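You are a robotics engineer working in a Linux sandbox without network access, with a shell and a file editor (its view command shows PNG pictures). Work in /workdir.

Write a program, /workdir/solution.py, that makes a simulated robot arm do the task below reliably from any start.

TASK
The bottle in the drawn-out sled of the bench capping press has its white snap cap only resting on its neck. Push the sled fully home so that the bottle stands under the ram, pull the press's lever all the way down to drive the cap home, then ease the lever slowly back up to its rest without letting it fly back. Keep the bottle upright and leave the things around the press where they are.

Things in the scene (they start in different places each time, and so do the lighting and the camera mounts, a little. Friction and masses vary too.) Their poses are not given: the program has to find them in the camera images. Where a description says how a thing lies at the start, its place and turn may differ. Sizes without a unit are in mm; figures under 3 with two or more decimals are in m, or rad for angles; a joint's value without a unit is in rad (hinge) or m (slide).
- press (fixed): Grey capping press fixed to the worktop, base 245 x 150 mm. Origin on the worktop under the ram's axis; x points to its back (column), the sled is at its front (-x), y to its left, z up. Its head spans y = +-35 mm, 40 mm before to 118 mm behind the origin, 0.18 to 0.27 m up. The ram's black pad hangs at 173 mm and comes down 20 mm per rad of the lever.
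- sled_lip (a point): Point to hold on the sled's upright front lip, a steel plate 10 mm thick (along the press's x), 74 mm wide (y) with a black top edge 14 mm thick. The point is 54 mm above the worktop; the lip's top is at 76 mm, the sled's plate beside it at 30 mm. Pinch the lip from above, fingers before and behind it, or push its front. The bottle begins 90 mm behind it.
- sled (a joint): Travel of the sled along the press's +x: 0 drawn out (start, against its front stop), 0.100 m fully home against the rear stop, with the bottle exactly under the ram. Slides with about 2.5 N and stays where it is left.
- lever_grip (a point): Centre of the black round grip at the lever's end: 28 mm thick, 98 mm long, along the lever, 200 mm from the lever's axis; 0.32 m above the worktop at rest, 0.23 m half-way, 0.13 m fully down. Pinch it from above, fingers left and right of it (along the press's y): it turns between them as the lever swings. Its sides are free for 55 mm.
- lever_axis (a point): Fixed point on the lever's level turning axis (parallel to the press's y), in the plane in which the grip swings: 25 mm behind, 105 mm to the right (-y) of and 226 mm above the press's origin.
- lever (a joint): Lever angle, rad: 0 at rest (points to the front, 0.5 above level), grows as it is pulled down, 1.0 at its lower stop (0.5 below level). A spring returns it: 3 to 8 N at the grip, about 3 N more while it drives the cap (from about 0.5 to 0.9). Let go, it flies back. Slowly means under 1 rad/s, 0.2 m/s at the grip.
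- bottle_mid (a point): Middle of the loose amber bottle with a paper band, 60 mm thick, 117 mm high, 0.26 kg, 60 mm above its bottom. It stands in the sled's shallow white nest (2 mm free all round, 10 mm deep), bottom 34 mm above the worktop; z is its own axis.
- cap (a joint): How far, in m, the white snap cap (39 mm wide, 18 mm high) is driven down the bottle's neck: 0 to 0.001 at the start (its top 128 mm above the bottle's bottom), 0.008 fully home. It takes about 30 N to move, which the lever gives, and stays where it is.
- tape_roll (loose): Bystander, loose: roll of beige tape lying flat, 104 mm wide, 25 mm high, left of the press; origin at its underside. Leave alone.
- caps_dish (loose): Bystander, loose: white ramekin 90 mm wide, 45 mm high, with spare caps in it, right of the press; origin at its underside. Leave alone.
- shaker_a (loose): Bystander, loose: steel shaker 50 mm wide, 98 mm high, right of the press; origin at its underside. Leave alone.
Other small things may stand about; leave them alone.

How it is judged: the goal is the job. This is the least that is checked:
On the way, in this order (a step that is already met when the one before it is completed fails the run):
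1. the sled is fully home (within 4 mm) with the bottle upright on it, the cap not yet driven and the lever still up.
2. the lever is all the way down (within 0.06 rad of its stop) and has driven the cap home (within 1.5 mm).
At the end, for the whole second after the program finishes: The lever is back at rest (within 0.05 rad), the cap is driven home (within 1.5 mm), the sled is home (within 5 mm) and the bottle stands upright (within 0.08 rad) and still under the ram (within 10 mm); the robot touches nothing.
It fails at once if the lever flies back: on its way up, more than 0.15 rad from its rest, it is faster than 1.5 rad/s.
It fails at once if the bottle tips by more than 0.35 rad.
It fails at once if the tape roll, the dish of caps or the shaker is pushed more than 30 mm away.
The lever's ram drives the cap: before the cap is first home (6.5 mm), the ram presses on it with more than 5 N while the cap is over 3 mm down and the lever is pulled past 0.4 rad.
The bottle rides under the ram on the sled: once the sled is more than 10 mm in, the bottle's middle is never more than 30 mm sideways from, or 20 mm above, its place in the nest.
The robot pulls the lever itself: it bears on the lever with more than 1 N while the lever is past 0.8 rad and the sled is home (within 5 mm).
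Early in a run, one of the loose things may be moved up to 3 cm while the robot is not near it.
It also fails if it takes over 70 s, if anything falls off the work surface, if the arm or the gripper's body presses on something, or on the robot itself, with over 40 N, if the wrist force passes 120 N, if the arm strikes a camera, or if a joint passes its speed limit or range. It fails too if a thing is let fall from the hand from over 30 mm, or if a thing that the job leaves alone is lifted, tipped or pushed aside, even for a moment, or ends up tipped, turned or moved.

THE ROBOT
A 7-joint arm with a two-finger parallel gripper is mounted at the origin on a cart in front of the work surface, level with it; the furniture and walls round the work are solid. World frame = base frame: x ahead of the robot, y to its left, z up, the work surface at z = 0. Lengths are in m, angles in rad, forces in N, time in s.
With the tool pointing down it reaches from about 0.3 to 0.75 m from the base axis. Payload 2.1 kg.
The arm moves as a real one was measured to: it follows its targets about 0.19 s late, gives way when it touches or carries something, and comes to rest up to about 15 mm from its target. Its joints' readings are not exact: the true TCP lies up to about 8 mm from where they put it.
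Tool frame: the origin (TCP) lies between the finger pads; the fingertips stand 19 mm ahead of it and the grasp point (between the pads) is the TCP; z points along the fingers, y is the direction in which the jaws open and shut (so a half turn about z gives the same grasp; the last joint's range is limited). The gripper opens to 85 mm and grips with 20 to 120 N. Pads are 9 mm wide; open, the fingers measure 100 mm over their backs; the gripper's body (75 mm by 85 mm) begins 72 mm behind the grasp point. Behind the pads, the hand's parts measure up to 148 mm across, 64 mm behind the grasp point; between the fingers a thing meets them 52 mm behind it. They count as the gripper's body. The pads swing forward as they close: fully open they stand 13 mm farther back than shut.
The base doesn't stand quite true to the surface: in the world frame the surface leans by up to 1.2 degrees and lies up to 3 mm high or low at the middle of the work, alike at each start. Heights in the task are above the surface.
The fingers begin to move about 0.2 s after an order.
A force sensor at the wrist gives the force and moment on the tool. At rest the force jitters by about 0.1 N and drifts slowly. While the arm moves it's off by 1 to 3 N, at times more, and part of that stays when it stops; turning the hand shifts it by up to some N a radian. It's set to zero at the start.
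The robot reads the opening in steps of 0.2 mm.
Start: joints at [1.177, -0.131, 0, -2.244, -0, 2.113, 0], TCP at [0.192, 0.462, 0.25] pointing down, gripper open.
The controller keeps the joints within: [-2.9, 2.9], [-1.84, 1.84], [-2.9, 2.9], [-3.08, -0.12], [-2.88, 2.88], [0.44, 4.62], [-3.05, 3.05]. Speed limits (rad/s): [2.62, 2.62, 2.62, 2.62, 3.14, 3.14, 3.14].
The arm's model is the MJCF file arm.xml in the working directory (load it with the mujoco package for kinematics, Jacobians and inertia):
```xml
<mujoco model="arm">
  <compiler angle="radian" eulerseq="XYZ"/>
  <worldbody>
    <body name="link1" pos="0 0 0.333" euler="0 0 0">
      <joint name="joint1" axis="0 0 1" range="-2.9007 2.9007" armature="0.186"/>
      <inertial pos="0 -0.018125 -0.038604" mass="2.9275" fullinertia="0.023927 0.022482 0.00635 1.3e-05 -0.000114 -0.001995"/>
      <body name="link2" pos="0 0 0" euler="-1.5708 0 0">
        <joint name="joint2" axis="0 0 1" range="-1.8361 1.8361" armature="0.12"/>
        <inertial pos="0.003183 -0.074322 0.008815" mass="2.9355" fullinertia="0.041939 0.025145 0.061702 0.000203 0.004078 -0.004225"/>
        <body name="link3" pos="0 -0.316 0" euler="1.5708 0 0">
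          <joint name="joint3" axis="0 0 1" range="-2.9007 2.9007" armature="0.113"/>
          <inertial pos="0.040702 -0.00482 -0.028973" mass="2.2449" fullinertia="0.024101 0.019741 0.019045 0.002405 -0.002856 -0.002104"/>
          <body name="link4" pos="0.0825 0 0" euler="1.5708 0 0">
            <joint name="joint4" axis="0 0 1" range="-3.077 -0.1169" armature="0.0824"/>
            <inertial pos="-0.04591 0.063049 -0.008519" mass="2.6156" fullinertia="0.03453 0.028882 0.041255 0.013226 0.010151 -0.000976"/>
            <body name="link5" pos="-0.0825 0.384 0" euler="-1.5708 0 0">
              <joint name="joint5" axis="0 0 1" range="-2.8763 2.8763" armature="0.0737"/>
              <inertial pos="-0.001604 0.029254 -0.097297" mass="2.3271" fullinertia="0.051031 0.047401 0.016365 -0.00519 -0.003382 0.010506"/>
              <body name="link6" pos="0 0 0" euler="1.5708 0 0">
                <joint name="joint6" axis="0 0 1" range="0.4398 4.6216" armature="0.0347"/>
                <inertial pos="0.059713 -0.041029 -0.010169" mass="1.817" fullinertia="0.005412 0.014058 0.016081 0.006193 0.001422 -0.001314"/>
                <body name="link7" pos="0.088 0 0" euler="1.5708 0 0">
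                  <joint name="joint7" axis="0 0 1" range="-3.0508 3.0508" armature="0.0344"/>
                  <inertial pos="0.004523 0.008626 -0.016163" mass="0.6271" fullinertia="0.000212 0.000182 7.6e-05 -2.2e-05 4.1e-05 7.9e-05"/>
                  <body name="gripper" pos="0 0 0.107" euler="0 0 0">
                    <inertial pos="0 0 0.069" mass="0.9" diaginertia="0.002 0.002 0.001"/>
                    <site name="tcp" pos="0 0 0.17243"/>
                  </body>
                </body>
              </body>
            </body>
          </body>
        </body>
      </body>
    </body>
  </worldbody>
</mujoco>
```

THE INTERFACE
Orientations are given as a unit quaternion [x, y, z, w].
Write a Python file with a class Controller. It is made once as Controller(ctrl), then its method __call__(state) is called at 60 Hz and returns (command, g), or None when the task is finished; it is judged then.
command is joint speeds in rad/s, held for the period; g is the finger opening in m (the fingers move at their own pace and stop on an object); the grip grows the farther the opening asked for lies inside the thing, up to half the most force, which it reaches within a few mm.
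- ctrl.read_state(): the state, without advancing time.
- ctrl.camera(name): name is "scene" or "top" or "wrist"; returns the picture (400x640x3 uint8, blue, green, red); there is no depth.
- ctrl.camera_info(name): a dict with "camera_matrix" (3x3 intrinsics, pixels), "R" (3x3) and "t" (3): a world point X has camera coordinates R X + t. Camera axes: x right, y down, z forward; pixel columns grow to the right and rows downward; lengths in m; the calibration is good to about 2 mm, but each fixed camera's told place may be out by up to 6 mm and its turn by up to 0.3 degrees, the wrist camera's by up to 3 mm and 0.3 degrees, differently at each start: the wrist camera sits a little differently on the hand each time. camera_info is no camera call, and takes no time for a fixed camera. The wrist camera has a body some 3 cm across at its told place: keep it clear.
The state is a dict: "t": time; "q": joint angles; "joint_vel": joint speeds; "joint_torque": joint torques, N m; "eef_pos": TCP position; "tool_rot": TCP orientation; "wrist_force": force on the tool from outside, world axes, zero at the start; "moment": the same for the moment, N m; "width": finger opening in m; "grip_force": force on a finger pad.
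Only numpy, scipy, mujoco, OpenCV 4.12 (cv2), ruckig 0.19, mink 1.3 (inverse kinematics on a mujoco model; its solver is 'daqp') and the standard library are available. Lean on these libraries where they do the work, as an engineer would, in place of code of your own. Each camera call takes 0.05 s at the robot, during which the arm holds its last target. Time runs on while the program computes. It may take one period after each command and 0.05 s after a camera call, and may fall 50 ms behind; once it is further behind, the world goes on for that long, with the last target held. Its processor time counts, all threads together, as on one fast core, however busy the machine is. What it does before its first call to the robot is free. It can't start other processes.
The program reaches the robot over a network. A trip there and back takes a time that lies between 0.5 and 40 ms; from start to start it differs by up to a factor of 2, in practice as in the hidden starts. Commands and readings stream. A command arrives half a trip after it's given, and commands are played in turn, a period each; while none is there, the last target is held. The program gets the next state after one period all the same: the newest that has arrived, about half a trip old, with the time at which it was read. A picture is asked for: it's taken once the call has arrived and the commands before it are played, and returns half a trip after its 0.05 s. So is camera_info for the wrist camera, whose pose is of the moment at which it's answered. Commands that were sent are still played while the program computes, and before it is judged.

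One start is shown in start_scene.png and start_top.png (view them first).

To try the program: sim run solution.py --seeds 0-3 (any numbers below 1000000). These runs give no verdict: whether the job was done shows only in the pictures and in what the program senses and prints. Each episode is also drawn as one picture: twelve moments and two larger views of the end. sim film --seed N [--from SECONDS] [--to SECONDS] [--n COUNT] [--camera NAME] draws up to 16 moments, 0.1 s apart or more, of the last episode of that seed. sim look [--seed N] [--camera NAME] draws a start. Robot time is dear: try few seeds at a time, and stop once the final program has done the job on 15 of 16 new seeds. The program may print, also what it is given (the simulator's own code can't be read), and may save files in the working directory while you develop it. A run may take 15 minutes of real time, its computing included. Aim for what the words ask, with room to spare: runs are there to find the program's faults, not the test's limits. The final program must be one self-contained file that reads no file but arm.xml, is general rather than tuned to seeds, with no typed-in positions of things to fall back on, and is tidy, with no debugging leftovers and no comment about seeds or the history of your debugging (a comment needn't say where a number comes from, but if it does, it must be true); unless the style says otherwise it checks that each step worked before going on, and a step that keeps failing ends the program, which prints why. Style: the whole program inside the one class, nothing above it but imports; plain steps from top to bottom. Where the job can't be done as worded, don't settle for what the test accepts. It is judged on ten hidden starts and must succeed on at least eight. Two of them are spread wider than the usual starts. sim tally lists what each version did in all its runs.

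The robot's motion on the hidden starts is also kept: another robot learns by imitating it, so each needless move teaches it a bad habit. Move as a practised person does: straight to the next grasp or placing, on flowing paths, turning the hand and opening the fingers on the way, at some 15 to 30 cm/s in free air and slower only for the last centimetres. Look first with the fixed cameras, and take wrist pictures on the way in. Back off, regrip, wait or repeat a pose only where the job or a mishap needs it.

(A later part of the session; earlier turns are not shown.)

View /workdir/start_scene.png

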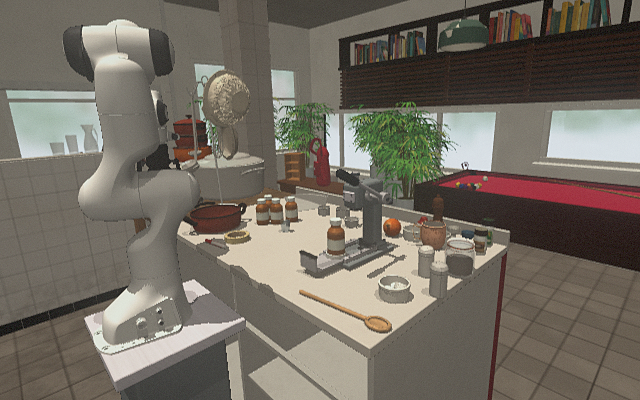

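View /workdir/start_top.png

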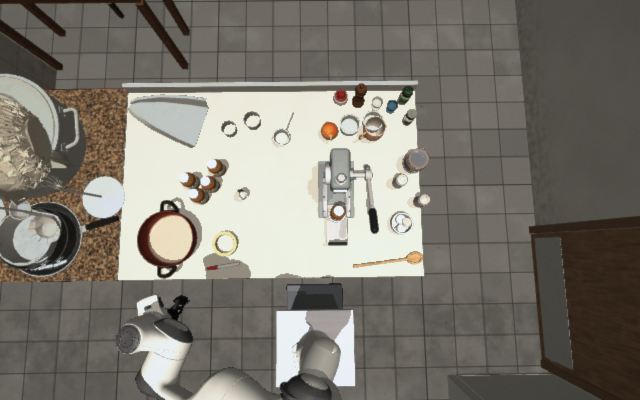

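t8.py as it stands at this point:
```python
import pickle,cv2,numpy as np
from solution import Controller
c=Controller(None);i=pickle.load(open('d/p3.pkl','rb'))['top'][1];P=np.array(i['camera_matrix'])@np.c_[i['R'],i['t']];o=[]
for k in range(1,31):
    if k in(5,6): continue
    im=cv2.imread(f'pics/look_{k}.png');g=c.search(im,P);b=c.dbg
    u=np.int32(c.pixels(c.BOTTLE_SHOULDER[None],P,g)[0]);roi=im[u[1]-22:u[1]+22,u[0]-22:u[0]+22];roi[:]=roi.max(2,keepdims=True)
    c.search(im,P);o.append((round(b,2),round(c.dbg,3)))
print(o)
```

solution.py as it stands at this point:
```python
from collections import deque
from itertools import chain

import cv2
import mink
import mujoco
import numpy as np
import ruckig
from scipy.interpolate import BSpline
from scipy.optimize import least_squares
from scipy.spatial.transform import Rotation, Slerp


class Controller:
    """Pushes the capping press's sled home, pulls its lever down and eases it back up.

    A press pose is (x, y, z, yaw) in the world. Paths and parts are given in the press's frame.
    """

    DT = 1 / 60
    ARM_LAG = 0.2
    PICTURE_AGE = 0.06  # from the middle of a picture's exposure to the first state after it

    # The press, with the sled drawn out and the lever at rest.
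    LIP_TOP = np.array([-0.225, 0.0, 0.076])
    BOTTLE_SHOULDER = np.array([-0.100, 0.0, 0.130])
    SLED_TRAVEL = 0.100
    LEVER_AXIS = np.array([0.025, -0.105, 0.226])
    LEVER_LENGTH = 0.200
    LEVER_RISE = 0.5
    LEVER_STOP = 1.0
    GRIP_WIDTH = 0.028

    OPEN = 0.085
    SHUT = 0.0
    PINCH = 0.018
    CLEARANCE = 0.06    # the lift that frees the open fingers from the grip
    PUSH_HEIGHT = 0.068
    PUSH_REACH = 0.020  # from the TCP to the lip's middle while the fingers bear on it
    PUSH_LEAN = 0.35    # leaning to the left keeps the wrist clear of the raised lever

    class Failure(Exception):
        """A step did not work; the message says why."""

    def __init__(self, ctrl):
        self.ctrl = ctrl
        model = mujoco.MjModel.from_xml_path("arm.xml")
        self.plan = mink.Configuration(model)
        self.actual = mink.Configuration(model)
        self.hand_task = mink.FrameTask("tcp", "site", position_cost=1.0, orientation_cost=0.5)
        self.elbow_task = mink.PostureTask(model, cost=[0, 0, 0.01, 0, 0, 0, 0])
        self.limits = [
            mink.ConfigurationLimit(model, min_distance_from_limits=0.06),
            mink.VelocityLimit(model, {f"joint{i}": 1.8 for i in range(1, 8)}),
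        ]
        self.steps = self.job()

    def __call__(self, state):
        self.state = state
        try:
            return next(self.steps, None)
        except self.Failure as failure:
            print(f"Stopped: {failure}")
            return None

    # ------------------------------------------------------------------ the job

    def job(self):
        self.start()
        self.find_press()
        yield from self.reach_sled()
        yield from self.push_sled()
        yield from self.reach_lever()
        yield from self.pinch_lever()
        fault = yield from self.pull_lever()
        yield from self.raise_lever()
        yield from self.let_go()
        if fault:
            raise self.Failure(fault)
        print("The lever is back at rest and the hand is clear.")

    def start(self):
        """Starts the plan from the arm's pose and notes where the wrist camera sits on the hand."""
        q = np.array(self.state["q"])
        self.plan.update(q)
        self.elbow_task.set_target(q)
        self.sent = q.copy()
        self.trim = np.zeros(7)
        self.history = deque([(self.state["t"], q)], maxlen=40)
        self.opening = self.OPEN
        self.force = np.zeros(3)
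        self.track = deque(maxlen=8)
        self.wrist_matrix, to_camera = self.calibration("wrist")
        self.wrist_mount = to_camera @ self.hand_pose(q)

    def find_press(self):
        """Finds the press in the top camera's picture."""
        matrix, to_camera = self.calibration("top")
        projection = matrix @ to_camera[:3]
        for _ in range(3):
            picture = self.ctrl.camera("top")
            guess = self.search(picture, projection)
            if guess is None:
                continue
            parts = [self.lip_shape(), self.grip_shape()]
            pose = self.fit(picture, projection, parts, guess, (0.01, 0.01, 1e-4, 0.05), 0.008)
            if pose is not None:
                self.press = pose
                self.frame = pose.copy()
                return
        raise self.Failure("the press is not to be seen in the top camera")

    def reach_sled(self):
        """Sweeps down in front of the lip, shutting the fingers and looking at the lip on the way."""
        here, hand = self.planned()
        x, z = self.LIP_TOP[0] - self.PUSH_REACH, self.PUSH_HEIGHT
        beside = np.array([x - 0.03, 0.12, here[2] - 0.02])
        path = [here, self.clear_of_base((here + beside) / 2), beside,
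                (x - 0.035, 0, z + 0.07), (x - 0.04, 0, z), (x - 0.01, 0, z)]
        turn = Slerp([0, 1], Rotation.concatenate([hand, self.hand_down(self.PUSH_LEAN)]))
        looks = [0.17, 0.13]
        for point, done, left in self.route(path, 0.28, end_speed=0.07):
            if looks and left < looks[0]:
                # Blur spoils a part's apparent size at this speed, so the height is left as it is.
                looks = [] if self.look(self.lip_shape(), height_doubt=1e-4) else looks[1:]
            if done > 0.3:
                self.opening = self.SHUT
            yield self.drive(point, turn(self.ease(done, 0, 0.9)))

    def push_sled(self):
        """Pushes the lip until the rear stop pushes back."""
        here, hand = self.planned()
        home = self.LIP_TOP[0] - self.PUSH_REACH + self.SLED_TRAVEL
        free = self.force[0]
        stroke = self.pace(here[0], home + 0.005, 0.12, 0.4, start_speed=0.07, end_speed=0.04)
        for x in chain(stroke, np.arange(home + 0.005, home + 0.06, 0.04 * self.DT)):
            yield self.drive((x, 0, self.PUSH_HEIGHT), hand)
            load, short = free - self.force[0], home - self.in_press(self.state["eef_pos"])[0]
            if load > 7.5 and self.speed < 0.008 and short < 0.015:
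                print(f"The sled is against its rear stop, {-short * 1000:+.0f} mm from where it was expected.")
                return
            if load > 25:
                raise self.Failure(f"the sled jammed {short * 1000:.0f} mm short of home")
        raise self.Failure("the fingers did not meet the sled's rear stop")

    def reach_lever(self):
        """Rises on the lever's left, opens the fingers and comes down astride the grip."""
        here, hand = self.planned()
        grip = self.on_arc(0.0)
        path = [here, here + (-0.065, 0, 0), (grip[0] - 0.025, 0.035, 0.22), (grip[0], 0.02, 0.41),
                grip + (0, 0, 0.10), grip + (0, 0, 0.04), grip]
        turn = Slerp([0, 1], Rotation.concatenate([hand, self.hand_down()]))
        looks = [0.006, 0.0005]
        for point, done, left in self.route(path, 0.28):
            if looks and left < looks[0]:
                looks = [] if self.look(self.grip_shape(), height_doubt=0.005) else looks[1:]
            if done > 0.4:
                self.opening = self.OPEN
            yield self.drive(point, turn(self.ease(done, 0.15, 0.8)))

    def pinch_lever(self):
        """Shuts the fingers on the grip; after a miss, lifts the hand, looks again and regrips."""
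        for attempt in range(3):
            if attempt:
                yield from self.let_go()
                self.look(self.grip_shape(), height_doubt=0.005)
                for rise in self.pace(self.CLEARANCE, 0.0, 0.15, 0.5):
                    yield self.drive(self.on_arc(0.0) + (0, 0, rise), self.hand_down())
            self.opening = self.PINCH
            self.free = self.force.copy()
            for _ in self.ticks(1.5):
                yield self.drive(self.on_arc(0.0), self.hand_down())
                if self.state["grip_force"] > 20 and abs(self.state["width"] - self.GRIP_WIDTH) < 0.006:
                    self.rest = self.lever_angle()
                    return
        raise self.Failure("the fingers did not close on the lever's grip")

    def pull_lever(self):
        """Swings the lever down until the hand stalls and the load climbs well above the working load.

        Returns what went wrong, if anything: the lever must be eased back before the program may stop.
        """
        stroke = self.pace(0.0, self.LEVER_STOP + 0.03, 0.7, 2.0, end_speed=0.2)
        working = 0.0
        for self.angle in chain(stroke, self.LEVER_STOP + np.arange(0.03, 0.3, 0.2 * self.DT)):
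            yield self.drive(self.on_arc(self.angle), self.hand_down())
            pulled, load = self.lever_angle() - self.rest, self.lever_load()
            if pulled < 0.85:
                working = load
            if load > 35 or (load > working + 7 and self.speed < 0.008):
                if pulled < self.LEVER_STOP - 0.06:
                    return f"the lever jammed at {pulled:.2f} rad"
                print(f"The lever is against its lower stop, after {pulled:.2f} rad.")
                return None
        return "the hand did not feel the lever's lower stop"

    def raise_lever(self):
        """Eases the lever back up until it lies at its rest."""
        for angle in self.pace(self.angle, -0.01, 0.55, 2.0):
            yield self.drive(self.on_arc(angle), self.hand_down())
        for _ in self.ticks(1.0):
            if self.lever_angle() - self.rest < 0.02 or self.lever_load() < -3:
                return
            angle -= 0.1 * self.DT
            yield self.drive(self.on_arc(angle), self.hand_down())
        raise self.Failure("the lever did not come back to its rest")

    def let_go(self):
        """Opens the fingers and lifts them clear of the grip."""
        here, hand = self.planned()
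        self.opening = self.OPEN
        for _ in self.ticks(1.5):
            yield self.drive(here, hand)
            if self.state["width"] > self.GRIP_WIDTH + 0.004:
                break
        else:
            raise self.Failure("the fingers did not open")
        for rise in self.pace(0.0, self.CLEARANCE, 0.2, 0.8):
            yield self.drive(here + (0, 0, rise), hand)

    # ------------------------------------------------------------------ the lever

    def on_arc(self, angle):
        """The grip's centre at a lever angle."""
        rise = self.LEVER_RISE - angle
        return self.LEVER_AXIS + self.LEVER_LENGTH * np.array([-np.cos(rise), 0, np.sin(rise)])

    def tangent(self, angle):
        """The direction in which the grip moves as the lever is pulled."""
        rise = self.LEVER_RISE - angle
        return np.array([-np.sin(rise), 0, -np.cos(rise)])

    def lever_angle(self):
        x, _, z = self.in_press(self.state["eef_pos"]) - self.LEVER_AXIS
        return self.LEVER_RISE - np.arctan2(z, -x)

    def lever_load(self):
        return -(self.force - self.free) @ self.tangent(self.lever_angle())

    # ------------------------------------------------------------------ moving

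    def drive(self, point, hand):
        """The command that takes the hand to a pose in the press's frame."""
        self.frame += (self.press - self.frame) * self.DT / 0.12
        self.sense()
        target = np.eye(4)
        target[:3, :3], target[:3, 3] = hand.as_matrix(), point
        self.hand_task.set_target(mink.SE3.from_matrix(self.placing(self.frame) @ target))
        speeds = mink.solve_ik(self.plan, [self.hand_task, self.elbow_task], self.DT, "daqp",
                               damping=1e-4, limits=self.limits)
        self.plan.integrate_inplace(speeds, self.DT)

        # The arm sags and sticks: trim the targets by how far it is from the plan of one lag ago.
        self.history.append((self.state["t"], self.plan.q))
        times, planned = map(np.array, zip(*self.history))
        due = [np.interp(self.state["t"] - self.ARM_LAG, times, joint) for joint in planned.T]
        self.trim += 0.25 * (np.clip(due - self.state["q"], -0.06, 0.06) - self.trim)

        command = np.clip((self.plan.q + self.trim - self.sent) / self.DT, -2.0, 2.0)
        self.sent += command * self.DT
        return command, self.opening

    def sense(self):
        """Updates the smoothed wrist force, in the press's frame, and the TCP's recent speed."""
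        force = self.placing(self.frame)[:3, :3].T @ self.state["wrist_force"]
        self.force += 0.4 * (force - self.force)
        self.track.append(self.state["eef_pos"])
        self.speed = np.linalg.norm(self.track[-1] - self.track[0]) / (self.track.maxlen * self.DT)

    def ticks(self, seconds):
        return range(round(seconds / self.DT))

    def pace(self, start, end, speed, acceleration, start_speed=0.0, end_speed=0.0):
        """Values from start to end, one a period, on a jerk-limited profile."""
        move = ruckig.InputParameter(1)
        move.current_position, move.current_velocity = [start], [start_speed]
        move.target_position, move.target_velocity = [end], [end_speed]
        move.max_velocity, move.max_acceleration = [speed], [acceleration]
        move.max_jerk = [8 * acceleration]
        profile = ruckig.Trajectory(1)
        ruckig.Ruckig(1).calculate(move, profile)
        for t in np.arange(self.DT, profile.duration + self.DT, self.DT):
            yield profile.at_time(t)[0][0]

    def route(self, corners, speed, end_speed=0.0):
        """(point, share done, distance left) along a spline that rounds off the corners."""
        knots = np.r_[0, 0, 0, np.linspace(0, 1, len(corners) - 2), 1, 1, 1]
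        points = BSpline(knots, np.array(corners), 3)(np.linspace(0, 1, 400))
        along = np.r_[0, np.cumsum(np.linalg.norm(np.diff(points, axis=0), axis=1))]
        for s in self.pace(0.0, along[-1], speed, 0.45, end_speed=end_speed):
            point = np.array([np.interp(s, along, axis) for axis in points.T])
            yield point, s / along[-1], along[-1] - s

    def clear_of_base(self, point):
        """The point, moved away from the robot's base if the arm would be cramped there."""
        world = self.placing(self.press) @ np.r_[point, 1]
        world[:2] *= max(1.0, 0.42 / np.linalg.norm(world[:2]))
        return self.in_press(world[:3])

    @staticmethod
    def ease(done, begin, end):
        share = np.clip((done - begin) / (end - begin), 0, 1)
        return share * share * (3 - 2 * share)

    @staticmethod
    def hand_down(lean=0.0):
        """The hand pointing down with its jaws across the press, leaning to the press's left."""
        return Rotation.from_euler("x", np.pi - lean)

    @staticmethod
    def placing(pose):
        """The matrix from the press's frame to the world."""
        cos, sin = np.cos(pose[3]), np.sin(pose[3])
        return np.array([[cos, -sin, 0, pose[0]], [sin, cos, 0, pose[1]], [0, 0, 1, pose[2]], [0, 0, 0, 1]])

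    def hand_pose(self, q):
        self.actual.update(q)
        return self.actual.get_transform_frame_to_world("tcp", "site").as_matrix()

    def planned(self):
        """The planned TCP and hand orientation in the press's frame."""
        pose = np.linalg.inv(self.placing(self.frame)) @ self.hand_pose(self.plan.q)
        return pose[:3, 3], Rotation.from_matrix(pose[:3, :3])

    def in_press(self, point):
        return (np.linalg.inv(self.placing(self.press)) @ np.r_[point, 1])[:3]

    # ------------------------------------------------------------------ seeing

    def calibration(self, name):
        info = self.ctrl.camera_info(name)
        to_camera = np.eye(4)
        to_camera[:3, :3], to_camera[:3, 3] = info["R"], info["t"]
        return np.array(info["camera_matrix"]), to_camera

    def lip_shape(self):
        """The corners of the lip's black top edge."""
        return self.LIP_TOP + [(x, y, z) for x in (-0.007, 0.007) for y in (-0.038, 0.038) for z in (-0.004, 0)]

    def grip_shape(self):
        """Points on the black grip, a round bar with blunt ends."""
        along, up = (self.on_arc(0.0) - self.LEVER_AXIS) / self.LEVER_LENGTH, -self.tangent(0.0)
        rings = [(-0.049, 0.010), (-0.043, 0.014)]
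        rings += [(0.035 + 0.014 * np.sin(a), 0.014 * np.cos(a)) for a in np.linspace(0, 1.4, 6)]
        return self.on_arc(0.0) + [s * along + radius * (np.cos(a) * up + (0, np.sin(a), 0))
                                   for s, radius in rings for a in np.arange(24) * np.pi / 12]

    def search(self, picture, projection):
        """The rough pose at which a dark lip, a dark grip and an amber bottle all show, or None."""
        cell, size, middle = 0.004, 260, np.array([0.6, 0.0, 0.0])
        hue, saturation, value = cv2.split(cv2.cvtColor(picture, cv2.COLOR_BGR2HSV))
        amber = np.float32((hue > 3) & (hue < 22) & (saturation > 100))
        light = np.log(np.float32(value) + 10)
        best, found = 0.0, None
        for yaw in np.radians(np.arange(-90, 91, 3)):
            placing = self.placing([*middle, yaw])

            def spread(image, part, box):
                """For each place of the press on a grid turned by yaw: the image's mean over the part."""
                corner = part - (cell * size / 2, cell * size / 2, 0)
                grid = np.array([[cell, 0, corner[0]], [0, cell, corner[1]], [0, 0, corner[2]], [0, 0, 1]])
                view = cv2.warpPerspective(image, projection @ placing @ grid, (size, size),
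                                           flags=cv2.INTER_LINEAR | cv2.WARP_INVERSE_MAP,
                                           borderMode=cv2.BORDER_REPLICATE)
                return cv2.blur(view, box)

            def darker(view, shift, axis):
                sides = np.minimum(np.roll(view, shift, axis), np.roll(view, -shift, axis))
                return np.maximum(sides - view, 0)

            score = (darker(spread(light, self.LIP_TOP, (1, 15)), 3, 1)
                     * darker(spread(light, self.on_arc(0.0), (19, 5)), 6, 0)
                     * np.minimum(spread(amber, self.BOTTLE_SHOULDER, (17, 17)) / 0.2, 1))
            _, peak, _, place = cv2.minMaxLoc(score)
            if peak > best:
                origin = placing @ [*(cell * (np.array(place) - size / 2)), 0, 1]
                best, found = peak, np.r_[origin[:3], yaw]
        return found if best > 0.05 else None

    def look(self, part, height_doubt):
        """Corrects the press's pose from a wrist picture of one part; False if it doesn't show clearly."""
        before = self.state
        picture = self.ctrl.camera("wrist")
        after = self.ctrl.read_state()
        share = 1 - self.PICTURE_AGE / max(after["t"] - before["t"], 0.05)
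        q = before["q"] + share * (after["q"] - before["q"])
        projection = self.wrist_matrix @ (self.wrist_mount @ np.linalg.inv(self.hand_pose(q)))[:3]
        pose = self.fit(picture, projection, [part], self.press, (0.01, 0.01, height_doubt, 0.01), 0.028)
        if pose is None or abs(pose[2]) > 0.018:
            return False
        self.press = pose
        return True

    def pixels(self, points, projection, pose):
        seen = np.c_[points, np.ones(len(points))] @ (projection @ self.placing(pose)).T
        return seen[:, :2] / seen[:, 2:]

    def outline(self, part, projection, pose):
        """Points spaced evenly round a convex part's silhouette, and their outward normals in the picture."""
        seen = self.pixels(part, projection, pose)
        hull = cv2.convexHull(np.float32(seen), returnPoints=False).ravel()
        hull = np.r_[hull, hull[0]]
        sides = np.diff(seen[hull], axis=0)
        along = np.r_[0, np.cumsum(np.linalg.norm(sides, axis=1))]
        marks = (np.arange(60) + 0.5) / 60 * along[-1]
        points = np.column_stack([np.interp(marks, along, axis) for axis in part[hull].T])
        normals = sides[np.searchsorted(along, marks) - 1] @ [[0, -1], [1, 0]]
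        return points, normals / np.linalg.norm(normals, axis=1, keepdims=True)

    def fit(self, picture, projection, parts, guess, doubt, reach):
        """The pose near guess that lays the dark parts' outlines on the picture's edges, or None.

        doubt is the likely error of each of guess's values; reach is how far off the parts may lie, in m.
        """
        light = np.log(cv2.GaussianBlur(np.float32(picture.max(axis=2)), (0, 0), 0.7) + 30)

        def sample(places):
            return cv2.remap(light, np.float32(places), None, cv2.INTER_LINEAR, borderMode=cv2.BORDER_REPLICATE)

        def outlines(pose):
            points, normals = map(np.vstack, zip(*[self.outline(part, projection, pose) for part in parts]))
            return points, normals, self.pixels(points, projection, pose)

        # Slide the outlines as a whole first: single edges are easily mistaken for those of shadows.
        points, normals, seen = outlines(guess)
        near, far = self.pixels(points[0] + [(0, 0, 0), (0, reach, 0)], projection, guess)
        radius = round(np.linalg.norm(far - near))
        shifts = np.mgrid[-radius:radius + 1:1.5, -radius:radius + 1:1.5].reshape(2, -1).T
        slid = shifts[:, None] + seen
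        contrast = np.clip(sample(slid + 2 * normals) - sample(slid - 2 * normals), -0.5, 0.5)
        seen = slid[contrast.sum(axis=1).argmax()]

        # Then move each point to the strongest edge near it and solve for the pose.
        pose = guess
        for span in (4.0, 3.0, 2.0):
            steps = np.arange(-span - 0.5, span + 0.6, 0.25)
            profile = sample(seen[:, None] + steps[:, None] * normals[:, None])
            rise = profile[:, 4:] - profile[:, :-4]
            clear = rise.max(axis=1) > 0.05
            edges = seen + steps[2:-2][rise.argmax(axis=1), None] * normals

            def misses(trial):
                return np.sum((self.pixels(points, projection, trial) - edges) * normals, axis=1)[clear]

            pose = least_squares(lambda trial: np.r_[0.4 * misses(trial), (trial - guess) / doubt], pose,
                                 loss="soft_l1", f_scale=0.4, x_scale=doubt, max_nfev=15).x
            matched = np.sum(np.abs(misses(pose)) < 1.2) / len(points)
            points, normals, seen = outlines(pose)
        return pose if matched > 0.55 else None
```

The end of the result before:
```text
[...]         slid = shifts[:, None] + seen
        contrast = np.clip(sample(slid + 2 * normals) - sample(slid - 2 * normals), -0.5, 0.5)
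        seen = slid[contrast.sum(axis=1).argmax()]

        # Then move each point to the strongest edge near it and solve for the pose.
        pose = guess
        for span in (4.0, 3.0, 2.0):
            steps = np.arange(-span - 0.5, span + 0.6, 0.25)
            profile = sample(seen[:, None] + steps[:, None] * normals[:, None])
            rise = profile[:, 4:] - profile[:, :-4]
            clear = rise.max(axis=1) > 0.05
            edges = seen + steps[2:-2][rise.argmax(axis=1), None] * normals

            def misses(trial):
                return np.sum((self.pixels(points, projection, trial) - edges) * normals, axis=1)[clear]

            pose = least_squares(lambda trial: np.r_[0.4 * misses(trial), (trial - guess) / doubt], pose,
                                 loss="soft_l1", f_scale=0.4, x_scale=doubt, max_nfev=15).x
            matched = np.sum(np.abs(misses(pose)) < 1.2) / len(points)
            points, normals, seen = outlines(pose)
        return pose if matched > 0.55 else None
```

```bash
cd /workdir; python - <<'E'
s=open('solution.py').read()
def rep(a,b):
    global s
    assert a in s,a
    s=s.replace(a,b)
rep('''            if load > 35 or (load > working + 7 and self.speed < 0.008):
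                if pulled < self.LEVER_STOP - 0.06:
                    return f"the lever jammed at {pulled:.2f} rad"
                print(f"The lever is against its lower stop, after {pulled:.2f} rad.")
                return None
''','''            if load > working + 7 and self.speed < 0.008 and pulled > self.LEVER_STOP - 0.05:
                print(f"The lever is against its lower stop, after {pulled:.2f} rad.")
                return None
            if load > 45:
                return f"the lever jammed at {pulled:.2f} rad"
''')
rep('''    SLED_TRAVEL''','''    HEAD_TOP = np.array([0.065, 0.0, 0.270])
    SLED_PLATE = np.array([-0.175, 0.0, 0.030])
    SLED_TRAVEL''')
rep('''        light = np.log(np.float32(value) + 10)
''','''        grey = np.float32((saturation < 60) & (value > 60) & (value < 205))
        bare = np.float32((saturation < 70) & (value > 50))
        light = np.log(np.float32(value) + 10)
''')
rep('''(17, 17)) / 0.2, 1))''','''(17, 17)) / 0.2, 1)
                     * spread(grey, self.HEAD_TOP, (21, 13)) ** 2
                     * spread(bare, self.SLED_PLATE, (13, 13)) ** 2)''')
rep("at which a dark lip, a dark grip and an amber bottle all show, or None.","that best fits a dark lip and grip, an amber bottle and a grey press, or None.")
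rep("best > 0.05","best > 0.03")
open('solution.py','w').write(s)
open('sdbg.py','w').write(s.replace("        return found if best","        self.dbg=best;self.f=found\n        return found if best"))
E
for s in $(seq 28 59); do sim look --seed $s --camera top; done | tail -1
cat > t8.py <<'E'
import pickle,cv2,numpy as np,glob
from sdbg import Controller
np.set_printoptions(precision=2,suppress=True)
c=Controller(None);i=pickle.load(open('d/p3.pkl','rb'))['top'][1];P=np.array(i['camera_matrix'])@np.c_[i['R'],i['t']];o=[]
for f in sorted(glob.glob('pics/look_*.png')):
    if f[10:-4] in('5','6'): continue
    im=cv2.imread(f);g=c.search(im,P);b=c.dbg;ok=c.fit(im,P,[c.lip_shape(),c.grip_shape()],g,(.01,.01,1e-4,.05),.008) is not None
    u=np.int32(c.pixels(np.array([[-.12,-.04,.15]]),P,g)[0]);cv2.circle(im,tuple(map(int,u)),38,im[150,200].tolist() and (220,225,230),-1)
    c.search(im,P);print(f[10:-4],g,ok,round(b,2),round(c.dbg,3),end=' | ')
E
python t8.py
```

```text
picture: /workdir/pics/look_62.png
1 [0.65 0.11 0.   0.16] True 1.99 0.06 | 10 [ 0.63  0.11  0.   -0.68] True 2.5 0.084 | 11 [ 0.66  0.06  0.   -0.05] True 2.05 0.129 | 12 [ 0.64 -0.15  0.   -0.26] True 1.52 0.072 | 13 [ 0.68 -0.07  0.   -0.31] True 0.63 0.089 | 14 [ 0.65 -0.02  0.   -0.26] True 1.19 0.13 | 15 [ 0.64  0.09  0.   -0.16] True 1.89 0.178 | 16 [ 0.73  0.12  0.   -0.21] True 0.55 0.016 | 17 [ 0.6  -0.11  0.    0.42] True 1.3 0.093 | 18 [ 0.7   0.12  0.   -0.37] True 0.24 0.011 | 19 [ 0.67  0.09  0.   -0.1 ] True 1.42 0.086 | 2 [0.64 0.24 0.   0.47] True 2.16 0.022 | 20 [ 0.68  0.05  0.   -0.05] True 0.47 0.015 | 21 [ 0.63  0.12  0.   -0.05] True 1.58 0.07 | 22 [ 0.6   0.23  0.   -0.21] True 0.62 0.116 | 23 [0.63 0.16 0.   0.47] True 1.63 0.067 | 24 [ 0.66  0.    0.   -0.26] True 0.22 0.02 | 25 [0.63 0.05 0.   0.21] True 1.52 0.154 | 26 [ 0.7   0.01  0.   -0.73] True 1.42 0.045 | 27 [0.66 0.01 0.   0.31] True 0.37 0.105 | 28 [ 0.65 -0.13  0.   -0.05] True 0.25 0.022 | 29 [ 0.65 -0.12  0.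    0.1 ] True 0.58 0.052 | 3 [ 0.68  0.04  0.   -0.37] True 1.91 0.047 | 30 [ 0.68  0.1   0.   -0.37] True 1.78 0.06 | 31 [ 0.7   0.15  0.   -0.42] True 1.37 0.125 | 32 [ 0.66  0.09  0.   -0.47] True 2.39 0.122 | 33 [ 0.65  0.01  0.   -0.1 ] True 0.73 0.058 | 34 [ 0.67 -0.17  0.   -0.21] True 1.52 0.09 | 35 [0.66 0.2  0.   0.  ] True 2.2 0.185 | 36 [ 0.64 -0.03  0.   -0.52] True 1.85 0.143 | 37 [0.68 0.02 0.   0.1 ] True 0.32 0.02 | 38 [0.59 0.16 0.   0.89] True 0.18 0.01 | 39 [0.66 0.11 0.   0.1 ] True 0.47 0.031 | 4 [0.65 0.07 0.   0.52] True 1.28 0.088 | 40 [ 0.62 -0.02  0.    0.16] True 2.17 0.143 | 41 [ 0.62 -0.07  0.    0.26] True 0.74 0.021 | 42 [ 0.66 -0.02  0.   -0.05] True 1.67 0.09 | 43 [ 0.68  0.03  0.   -0.63] True 0.67 0.025 | 
Traceback (most recent call last):
  File "/workdir/t8.py", line 7, in <module>
    im=cv2.imread(f);g=c.search(im,P);b=c.dbg;ok=c.fit(im,P,[c.lip_shape(),c.grip_shape()],g,(.01,.01,1e-4,.05),.008) is not None
                                                 ~~~~~^^^^^^^^^^^^^^^^^^^^^^^^^^^^^^^^^^^^^^^^^^^^^^^^^^^^^^^^^^^^^^^
  File "/workdir/sdbg.py", line 432, in fit
    points, normals, seen = outlines(guess)
                            ~~~~~~~~^^^^^^^
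  File "/workdir/sdbg.py", line 428, in outlines
    points, normals = map(np.vstack, zip(*[self.outline(part, projection, pose) for part in parts]))
                                           ~~~~~~~~~~~~^^^^^^^^^^^^^^^^^^^^^^^^
  File "/workdir/sdbg.py", line 407, in outline
    seen = self.pixels(part, projection, pose)
  File "/workdir/sdbg.py", line 402, in pixels
    seen = np.c_[points, np.ones(len(points))] @ (projection @ self.placing(pose)).T
                                                               ~~~~~~~~~~~~^^^^^^
  File "/workdir/sdbg.py", line 315, in placing
    cos, sin = np.cos(pose[3]), np.sin(pose[3])
                      ~~~~^^^
TypeError: 'NoneType' object is not subscriptable
```

```bash
cd /workdir; cat > t9.py <<'E'
import pickle,cv2,numpy as np,glob
from sdbg import Controller
np.set_printoptions(precision=2,suppress=True)
c=Controller(None);i=pickle.load(open('d/p3.pkl','rb'))['top'][1];P=np.array(i['camera_matrix'])@np.c_[i['R'],i['t']];o=[]
for k in range(31,63):
    im=cv2.imread(f'pics/look_{k}.png');g=c.search(im,P);print(k,round(c.dbg,3),c.f,g is not None and c.fit(im,P,[c.lip_shape(),c.grip_shape()],g,(.01,.01,1e-4,.05),.008) is not None,end=' | ')
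    o.append((c.dbg,k,im))
o.sort(key=lambda x:x[0]);print([x[1] for x in o[:6]])
v=[cv2.resize(x[2][120:280,220:380],None,fx=4,fy=4,interpolation=0) for x in o[:6]]
cv2.imwrite('m.png',np.vstack([np.hstack(v[:3]),np.hstack(v[3:])]))
E
python t9.py
```

View /workdir/m.png

```text
31 1.369 [ 0.7   0.15  0.   -0.42] True | 32 2.388 [ 0.66  0.09  0.   -0.47] True | 33 0.734 [ 0.65  0.01  0.   -0.1 ] True | 34 1.519 [ 0.67 -0.17  0.   -0.21] True | 35 2.204 [0.66 0.2  0.   0.  ] True | 36 1.849 [ 0.64 -0.03  0.   -0.52] True | 37 0.322 [0.68 0.02 0.   0.1 ] True | 38 0.177 [0.59 0.16 0.   0.89] True | 39 0.472 [0.66 0.11 0.   0.1 ] True | 40 2.168 [ 0.62 -0.02  0.    0.16] True | 41 0.743 [ 0.62 -0.07  0.    0.26] True | 42 1.671 [ 0.66 -0.02  0.   -0.05] True | 43 0.674 [ 0.68  0.03  0.   -0.63] True | 44 0.014 [ 1.05 -0.34  0.   -1.47] False | 45 0.072 [ 0.6  -0.01  0.   -0.42] True | 46 1.539 [ 0.59 -0.16  0.    0.31] True | 47 1.756 [ 0.59 -0.09  0.    0.63] True | 48 1.252 [ 0.66  0.    0.   -0.1 ] True | 49 0.833 [ 0.66 -0.15  0.    0.05] True | 50 2.245 [ 0.71  0.1   0.   -0.31] True | 51 1.834 [ 0.64 -0.04  0.    0.1 ] True | 52 0.357 [0.68 0.08 0.   0.05] True | 53 2.131 [0.64 0.09 0.   0.21] True | 54 1.577 [ 0.69 -0.1   0.   -0.63] True | 55 1.64 [ 0.62  0.13  0.   -0.47] True | 56 1.611 [0.62 0.2  0.   0.52] True | 57 0.131 [ 0.65  0.07  0.   -0.16] True | 58 1.068 [ 0.66  0.22  0.   -0.21] True | 59 1.824 [ 0.65 -0.03  0.    0.63] True | 60 1.893 [ 0.63 -0.06  0.   -0.1 ] True | 61 0.447 [ 0.61  0.16  0.   -0.26] True | 62 0.631 [ 0.6   0.08  0.   -0.37] True | [44, 45, 57, 38, 37, 52]
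```

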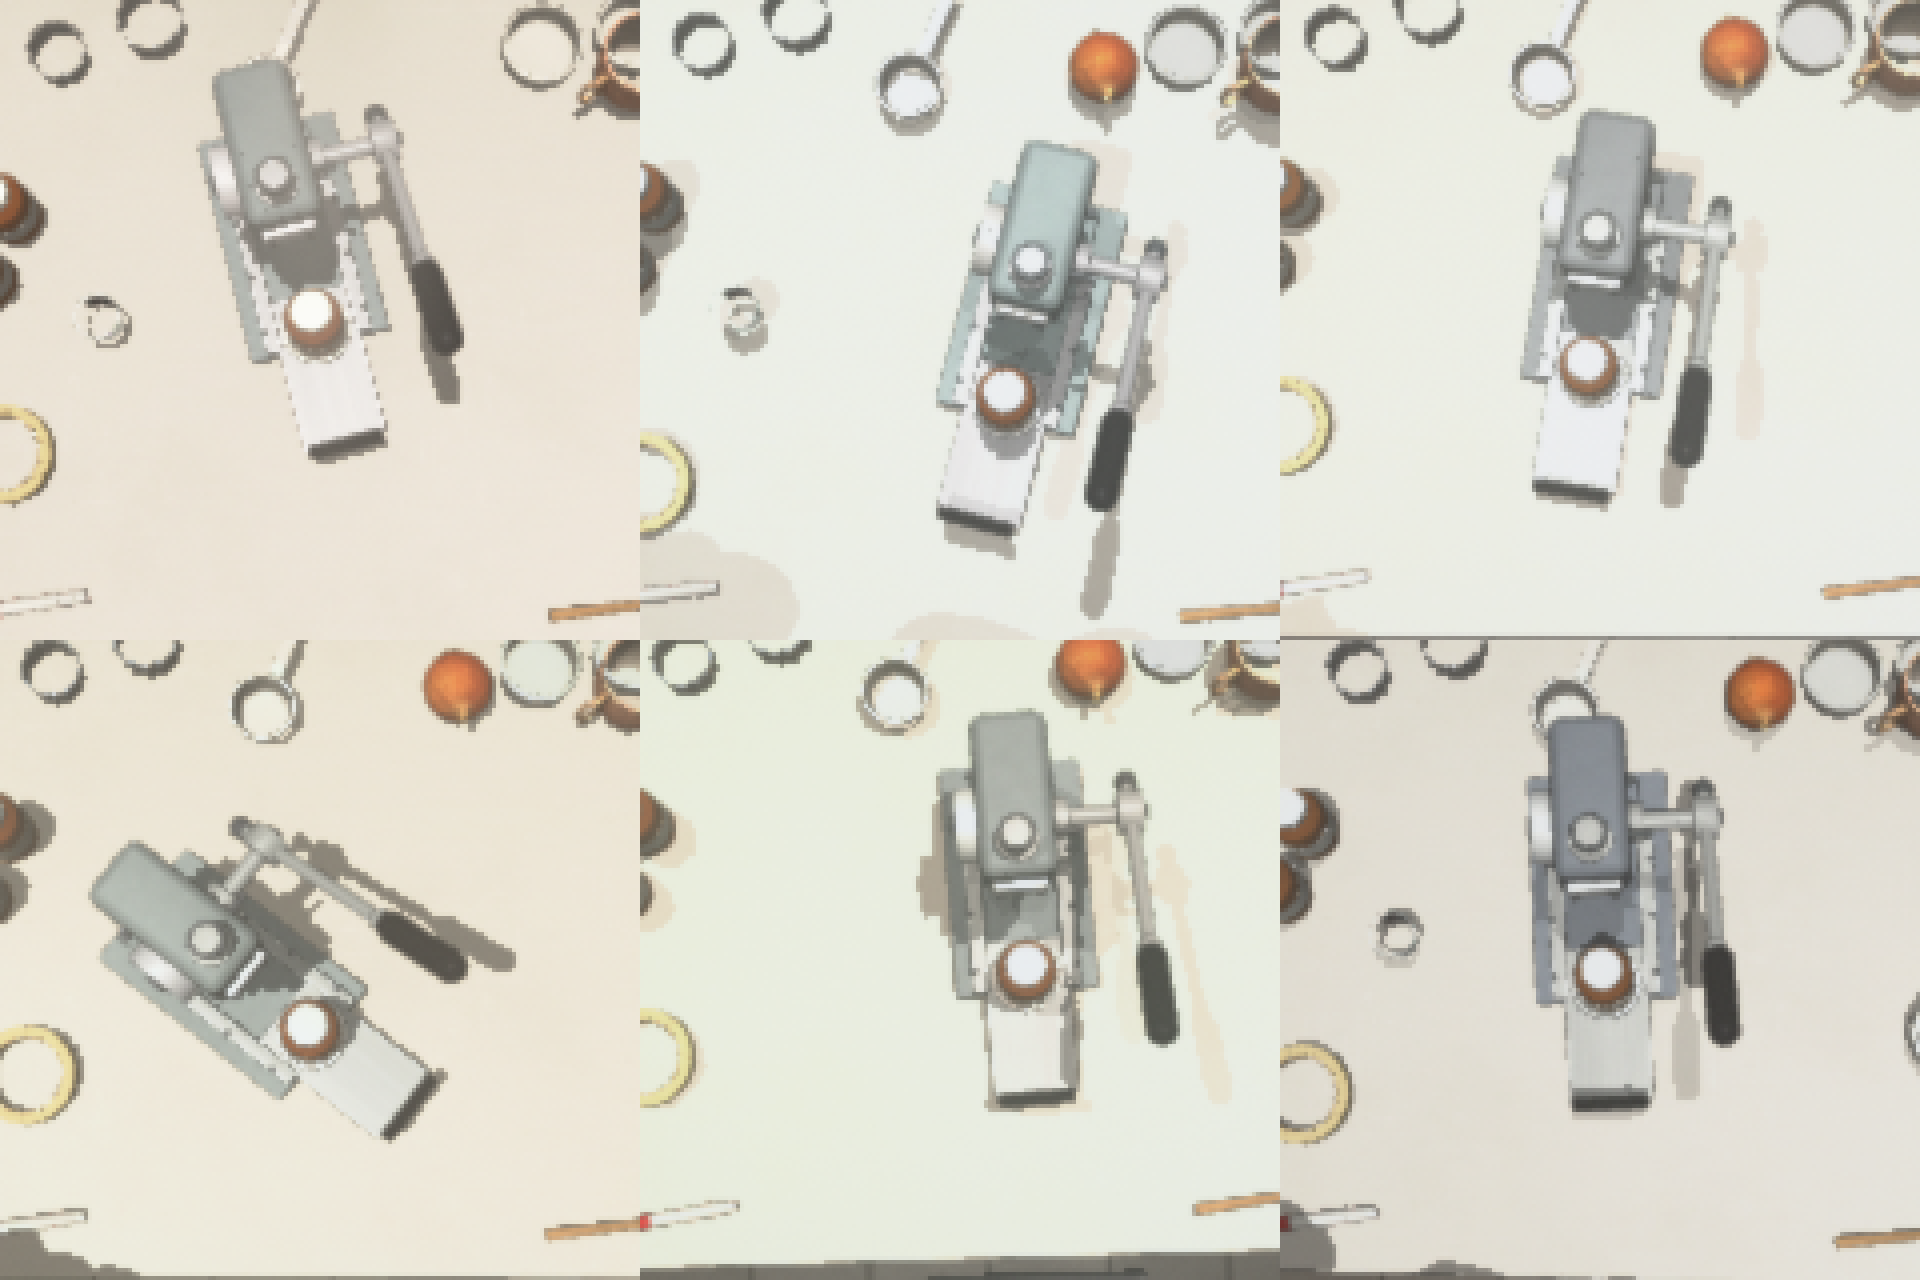

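```bash
cd /workdir; python - <<'E'
s=open('solution.py').read()
def rep(a,b):
    global s
    assert a in s,a
    s=s.replace(a,b)
rep('picture = self.ctrl.camera("top")','picture = self.picture("top")')
rep('picture = self.ctrl.camera("wrist")\n        after = self.ctrl.read_state()','picture = self.picture("wrist")\n        after = self.ctrl.read_state()')
rep('''    def calibration(self''','''    def picture(self, name):
        """A camera's picture, stretched so that haze does not wash out its blacks and colours."""
        picture = self.ctrl.camera(name)
        black = np.percentile(picture[::4, ::4].reshape(-1, 3), 0.5, axis=0)
        levels = (np.arange(256)[:, None, None] - black) * 255 / (255 - black)
        return cv2.LUT(picture, np.uint8(np.clip(levels, 0, 255)))

    def calibration(self''')
rep("(hue > 3) & (hue < 22) & (saturation > 100)","(hue < 22) & (saturation > 90) & (value > 40)")
rep("(saturation < 60) & (value > 60) & (value < 205)","(saturation < 110) & (value > 35) & (value < 215)")
rep("(saturation < 70) & (value > 50)","(saturation < 90) & (value > 30)")
rep("np.log(np.float32(value) + 10)","np.log(np.float32(value) + 30)")
open('solution.py','w').write(s)
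open('sdbg.py','w').write(s.replace("        return found if best","        self.dbg=best;self.f=found\n        return found if best").replace("        return pose if matched","        self.dbg2=[matched]\n        return pose if matched"))
E
cat > t8.py <<'E'
import pickle,cv2,numpy as np,glob
from sdbg import Controller
np.set_printoptions(precision=2,suppress=True)
class C:
    def camera(s,n): return s.im
c=Controller(C());i=pickle.load(open('d/p3.pkl','rb'))['top'][1];P=np.array(i['camera_matrix'])@np.c_[i['R'],i['t']];o=[]
for k in range(1,200):
    raw=cv2.imread(f'pics/look_{k}.png') if glob.glob(f'pics/look_{k}.png') else None
    if k in(5,6) or raw is None: continue
    c.ctrl.im=raw;im=c.picture('');c.search(im,P);g=c.f;b=c.dbg;c.fit(im,P,[c.lip_shape(),c.grip_shape()],g,(.01,.01,1e-4,.05),.008)
    u=np.int32(c.pixels(np.array([[-.12,-.04,.15]]),P,g)[0]);cv2.circle(im,tuple(map(int,u)),38,(220,225,230),-1)
    c.search(im,P);o.append((b/c.dbg,k,g,b,c.dbg,c.dbg2[0]))
o.sort(key=lambda x:x[0])
for x in o[:6]: print(x)
print(len(o),'min score',min(x[3] for x in o),'max false',max(x[4] for x in o),'min match',min(x[5] for x in o));G=np.array([x[2] for x in o]);print(G.min(0),G.max(0))
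np.set_printoptions(precision=4)
for f in glob.glob('d/r*.pkl'):
  for pic,P,parts,g,a,r,t in pickle.load(open(f,'rb'))['fits']:
    if a[1]>1 or f[3:-4] in('0','1','2'): continue
    c.ctrl.im=pic;p=c.fit(c.picture(''),P,parts,g,*a);print(np.round((p-r)*1e3,1),round(c.dbg2[0],2),end=' ')
E
for s in $(seq 60 99); do sim look --seed $s --camera top; done | tail -1; python t8.py
```

```text
picture: /workdir/pics/look_102.png
(1.13097980452016, 74, array([ 0.81,  0.45,  0.  , -0.58]), 0.021492481231689453, 0.01900341734290123, np.float64(0.4583333333333333))
(2.2162510197221743, 82, array([ 0.6 ,  0.03,  0.  , -0.37]), 0.09446588903665543, 0.042624182999134064, np.float64(0.9083333333333333))
(3.563884522683298, 44, array([0.69, 0.11, 0.  , 0.26]), 0.17947979271411896, 0.05036072060465813, np.float64(0.7666666666666667))
(6.394364143349545, 72, array([ 0.64,  0.04,  0.  , -0.05]), 0.2930598556995392, 0.04583096131682396, np.float64(0.9333333333333333))
(7.732638276114636, 24, array([ 0.66,  0.  ,  0.  , -0.26]), 0.38766664266586304, 0.05013381317257881, np.float64(0.7666666666666667))
(8.165527496242088, 27, array([0.66, 0.01, 0.  , 0.31]), 0.5629825592041016, 0.06894625723361969, np.float64(0.9916666666666667))
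100 min score 0.021492481231689453 max false 0.16891860961914062 min match 0.4583333333333333
[ 0.58 -0.17  0.   -0.73] [0.81 0.45 0.   0.89]
[-0.   0.1 -0.   0.2] 0.96 [ 0.1  0.1 -0.   0.3] 0.82 [0.  0.  0.  0.1] 0.88 [-0.2  0.2 -0.   0.4] 0.94 [-0.  -0.  -0.  -0.1] 0.95 [ 0.1  0.  -0.2  0.2] 0.98 [-0.3  0.1 -0.   2.5] 0.82 [-0.   0.1  0.   0.7] 0.82 [0.  0.  0.  0.1] 0.88 [-0.1 -0.1 -0.   0. ] 0.95 [ 0.   0.1 -0.   0.3] 0.8 [0. 0. 0. 0.] 0.93 [ 0.1 -0.1  0.  -0.8] 0.86 [0. 0. 0. 0.] 0.83 [0. 0. 0. 0.] 0.95
```

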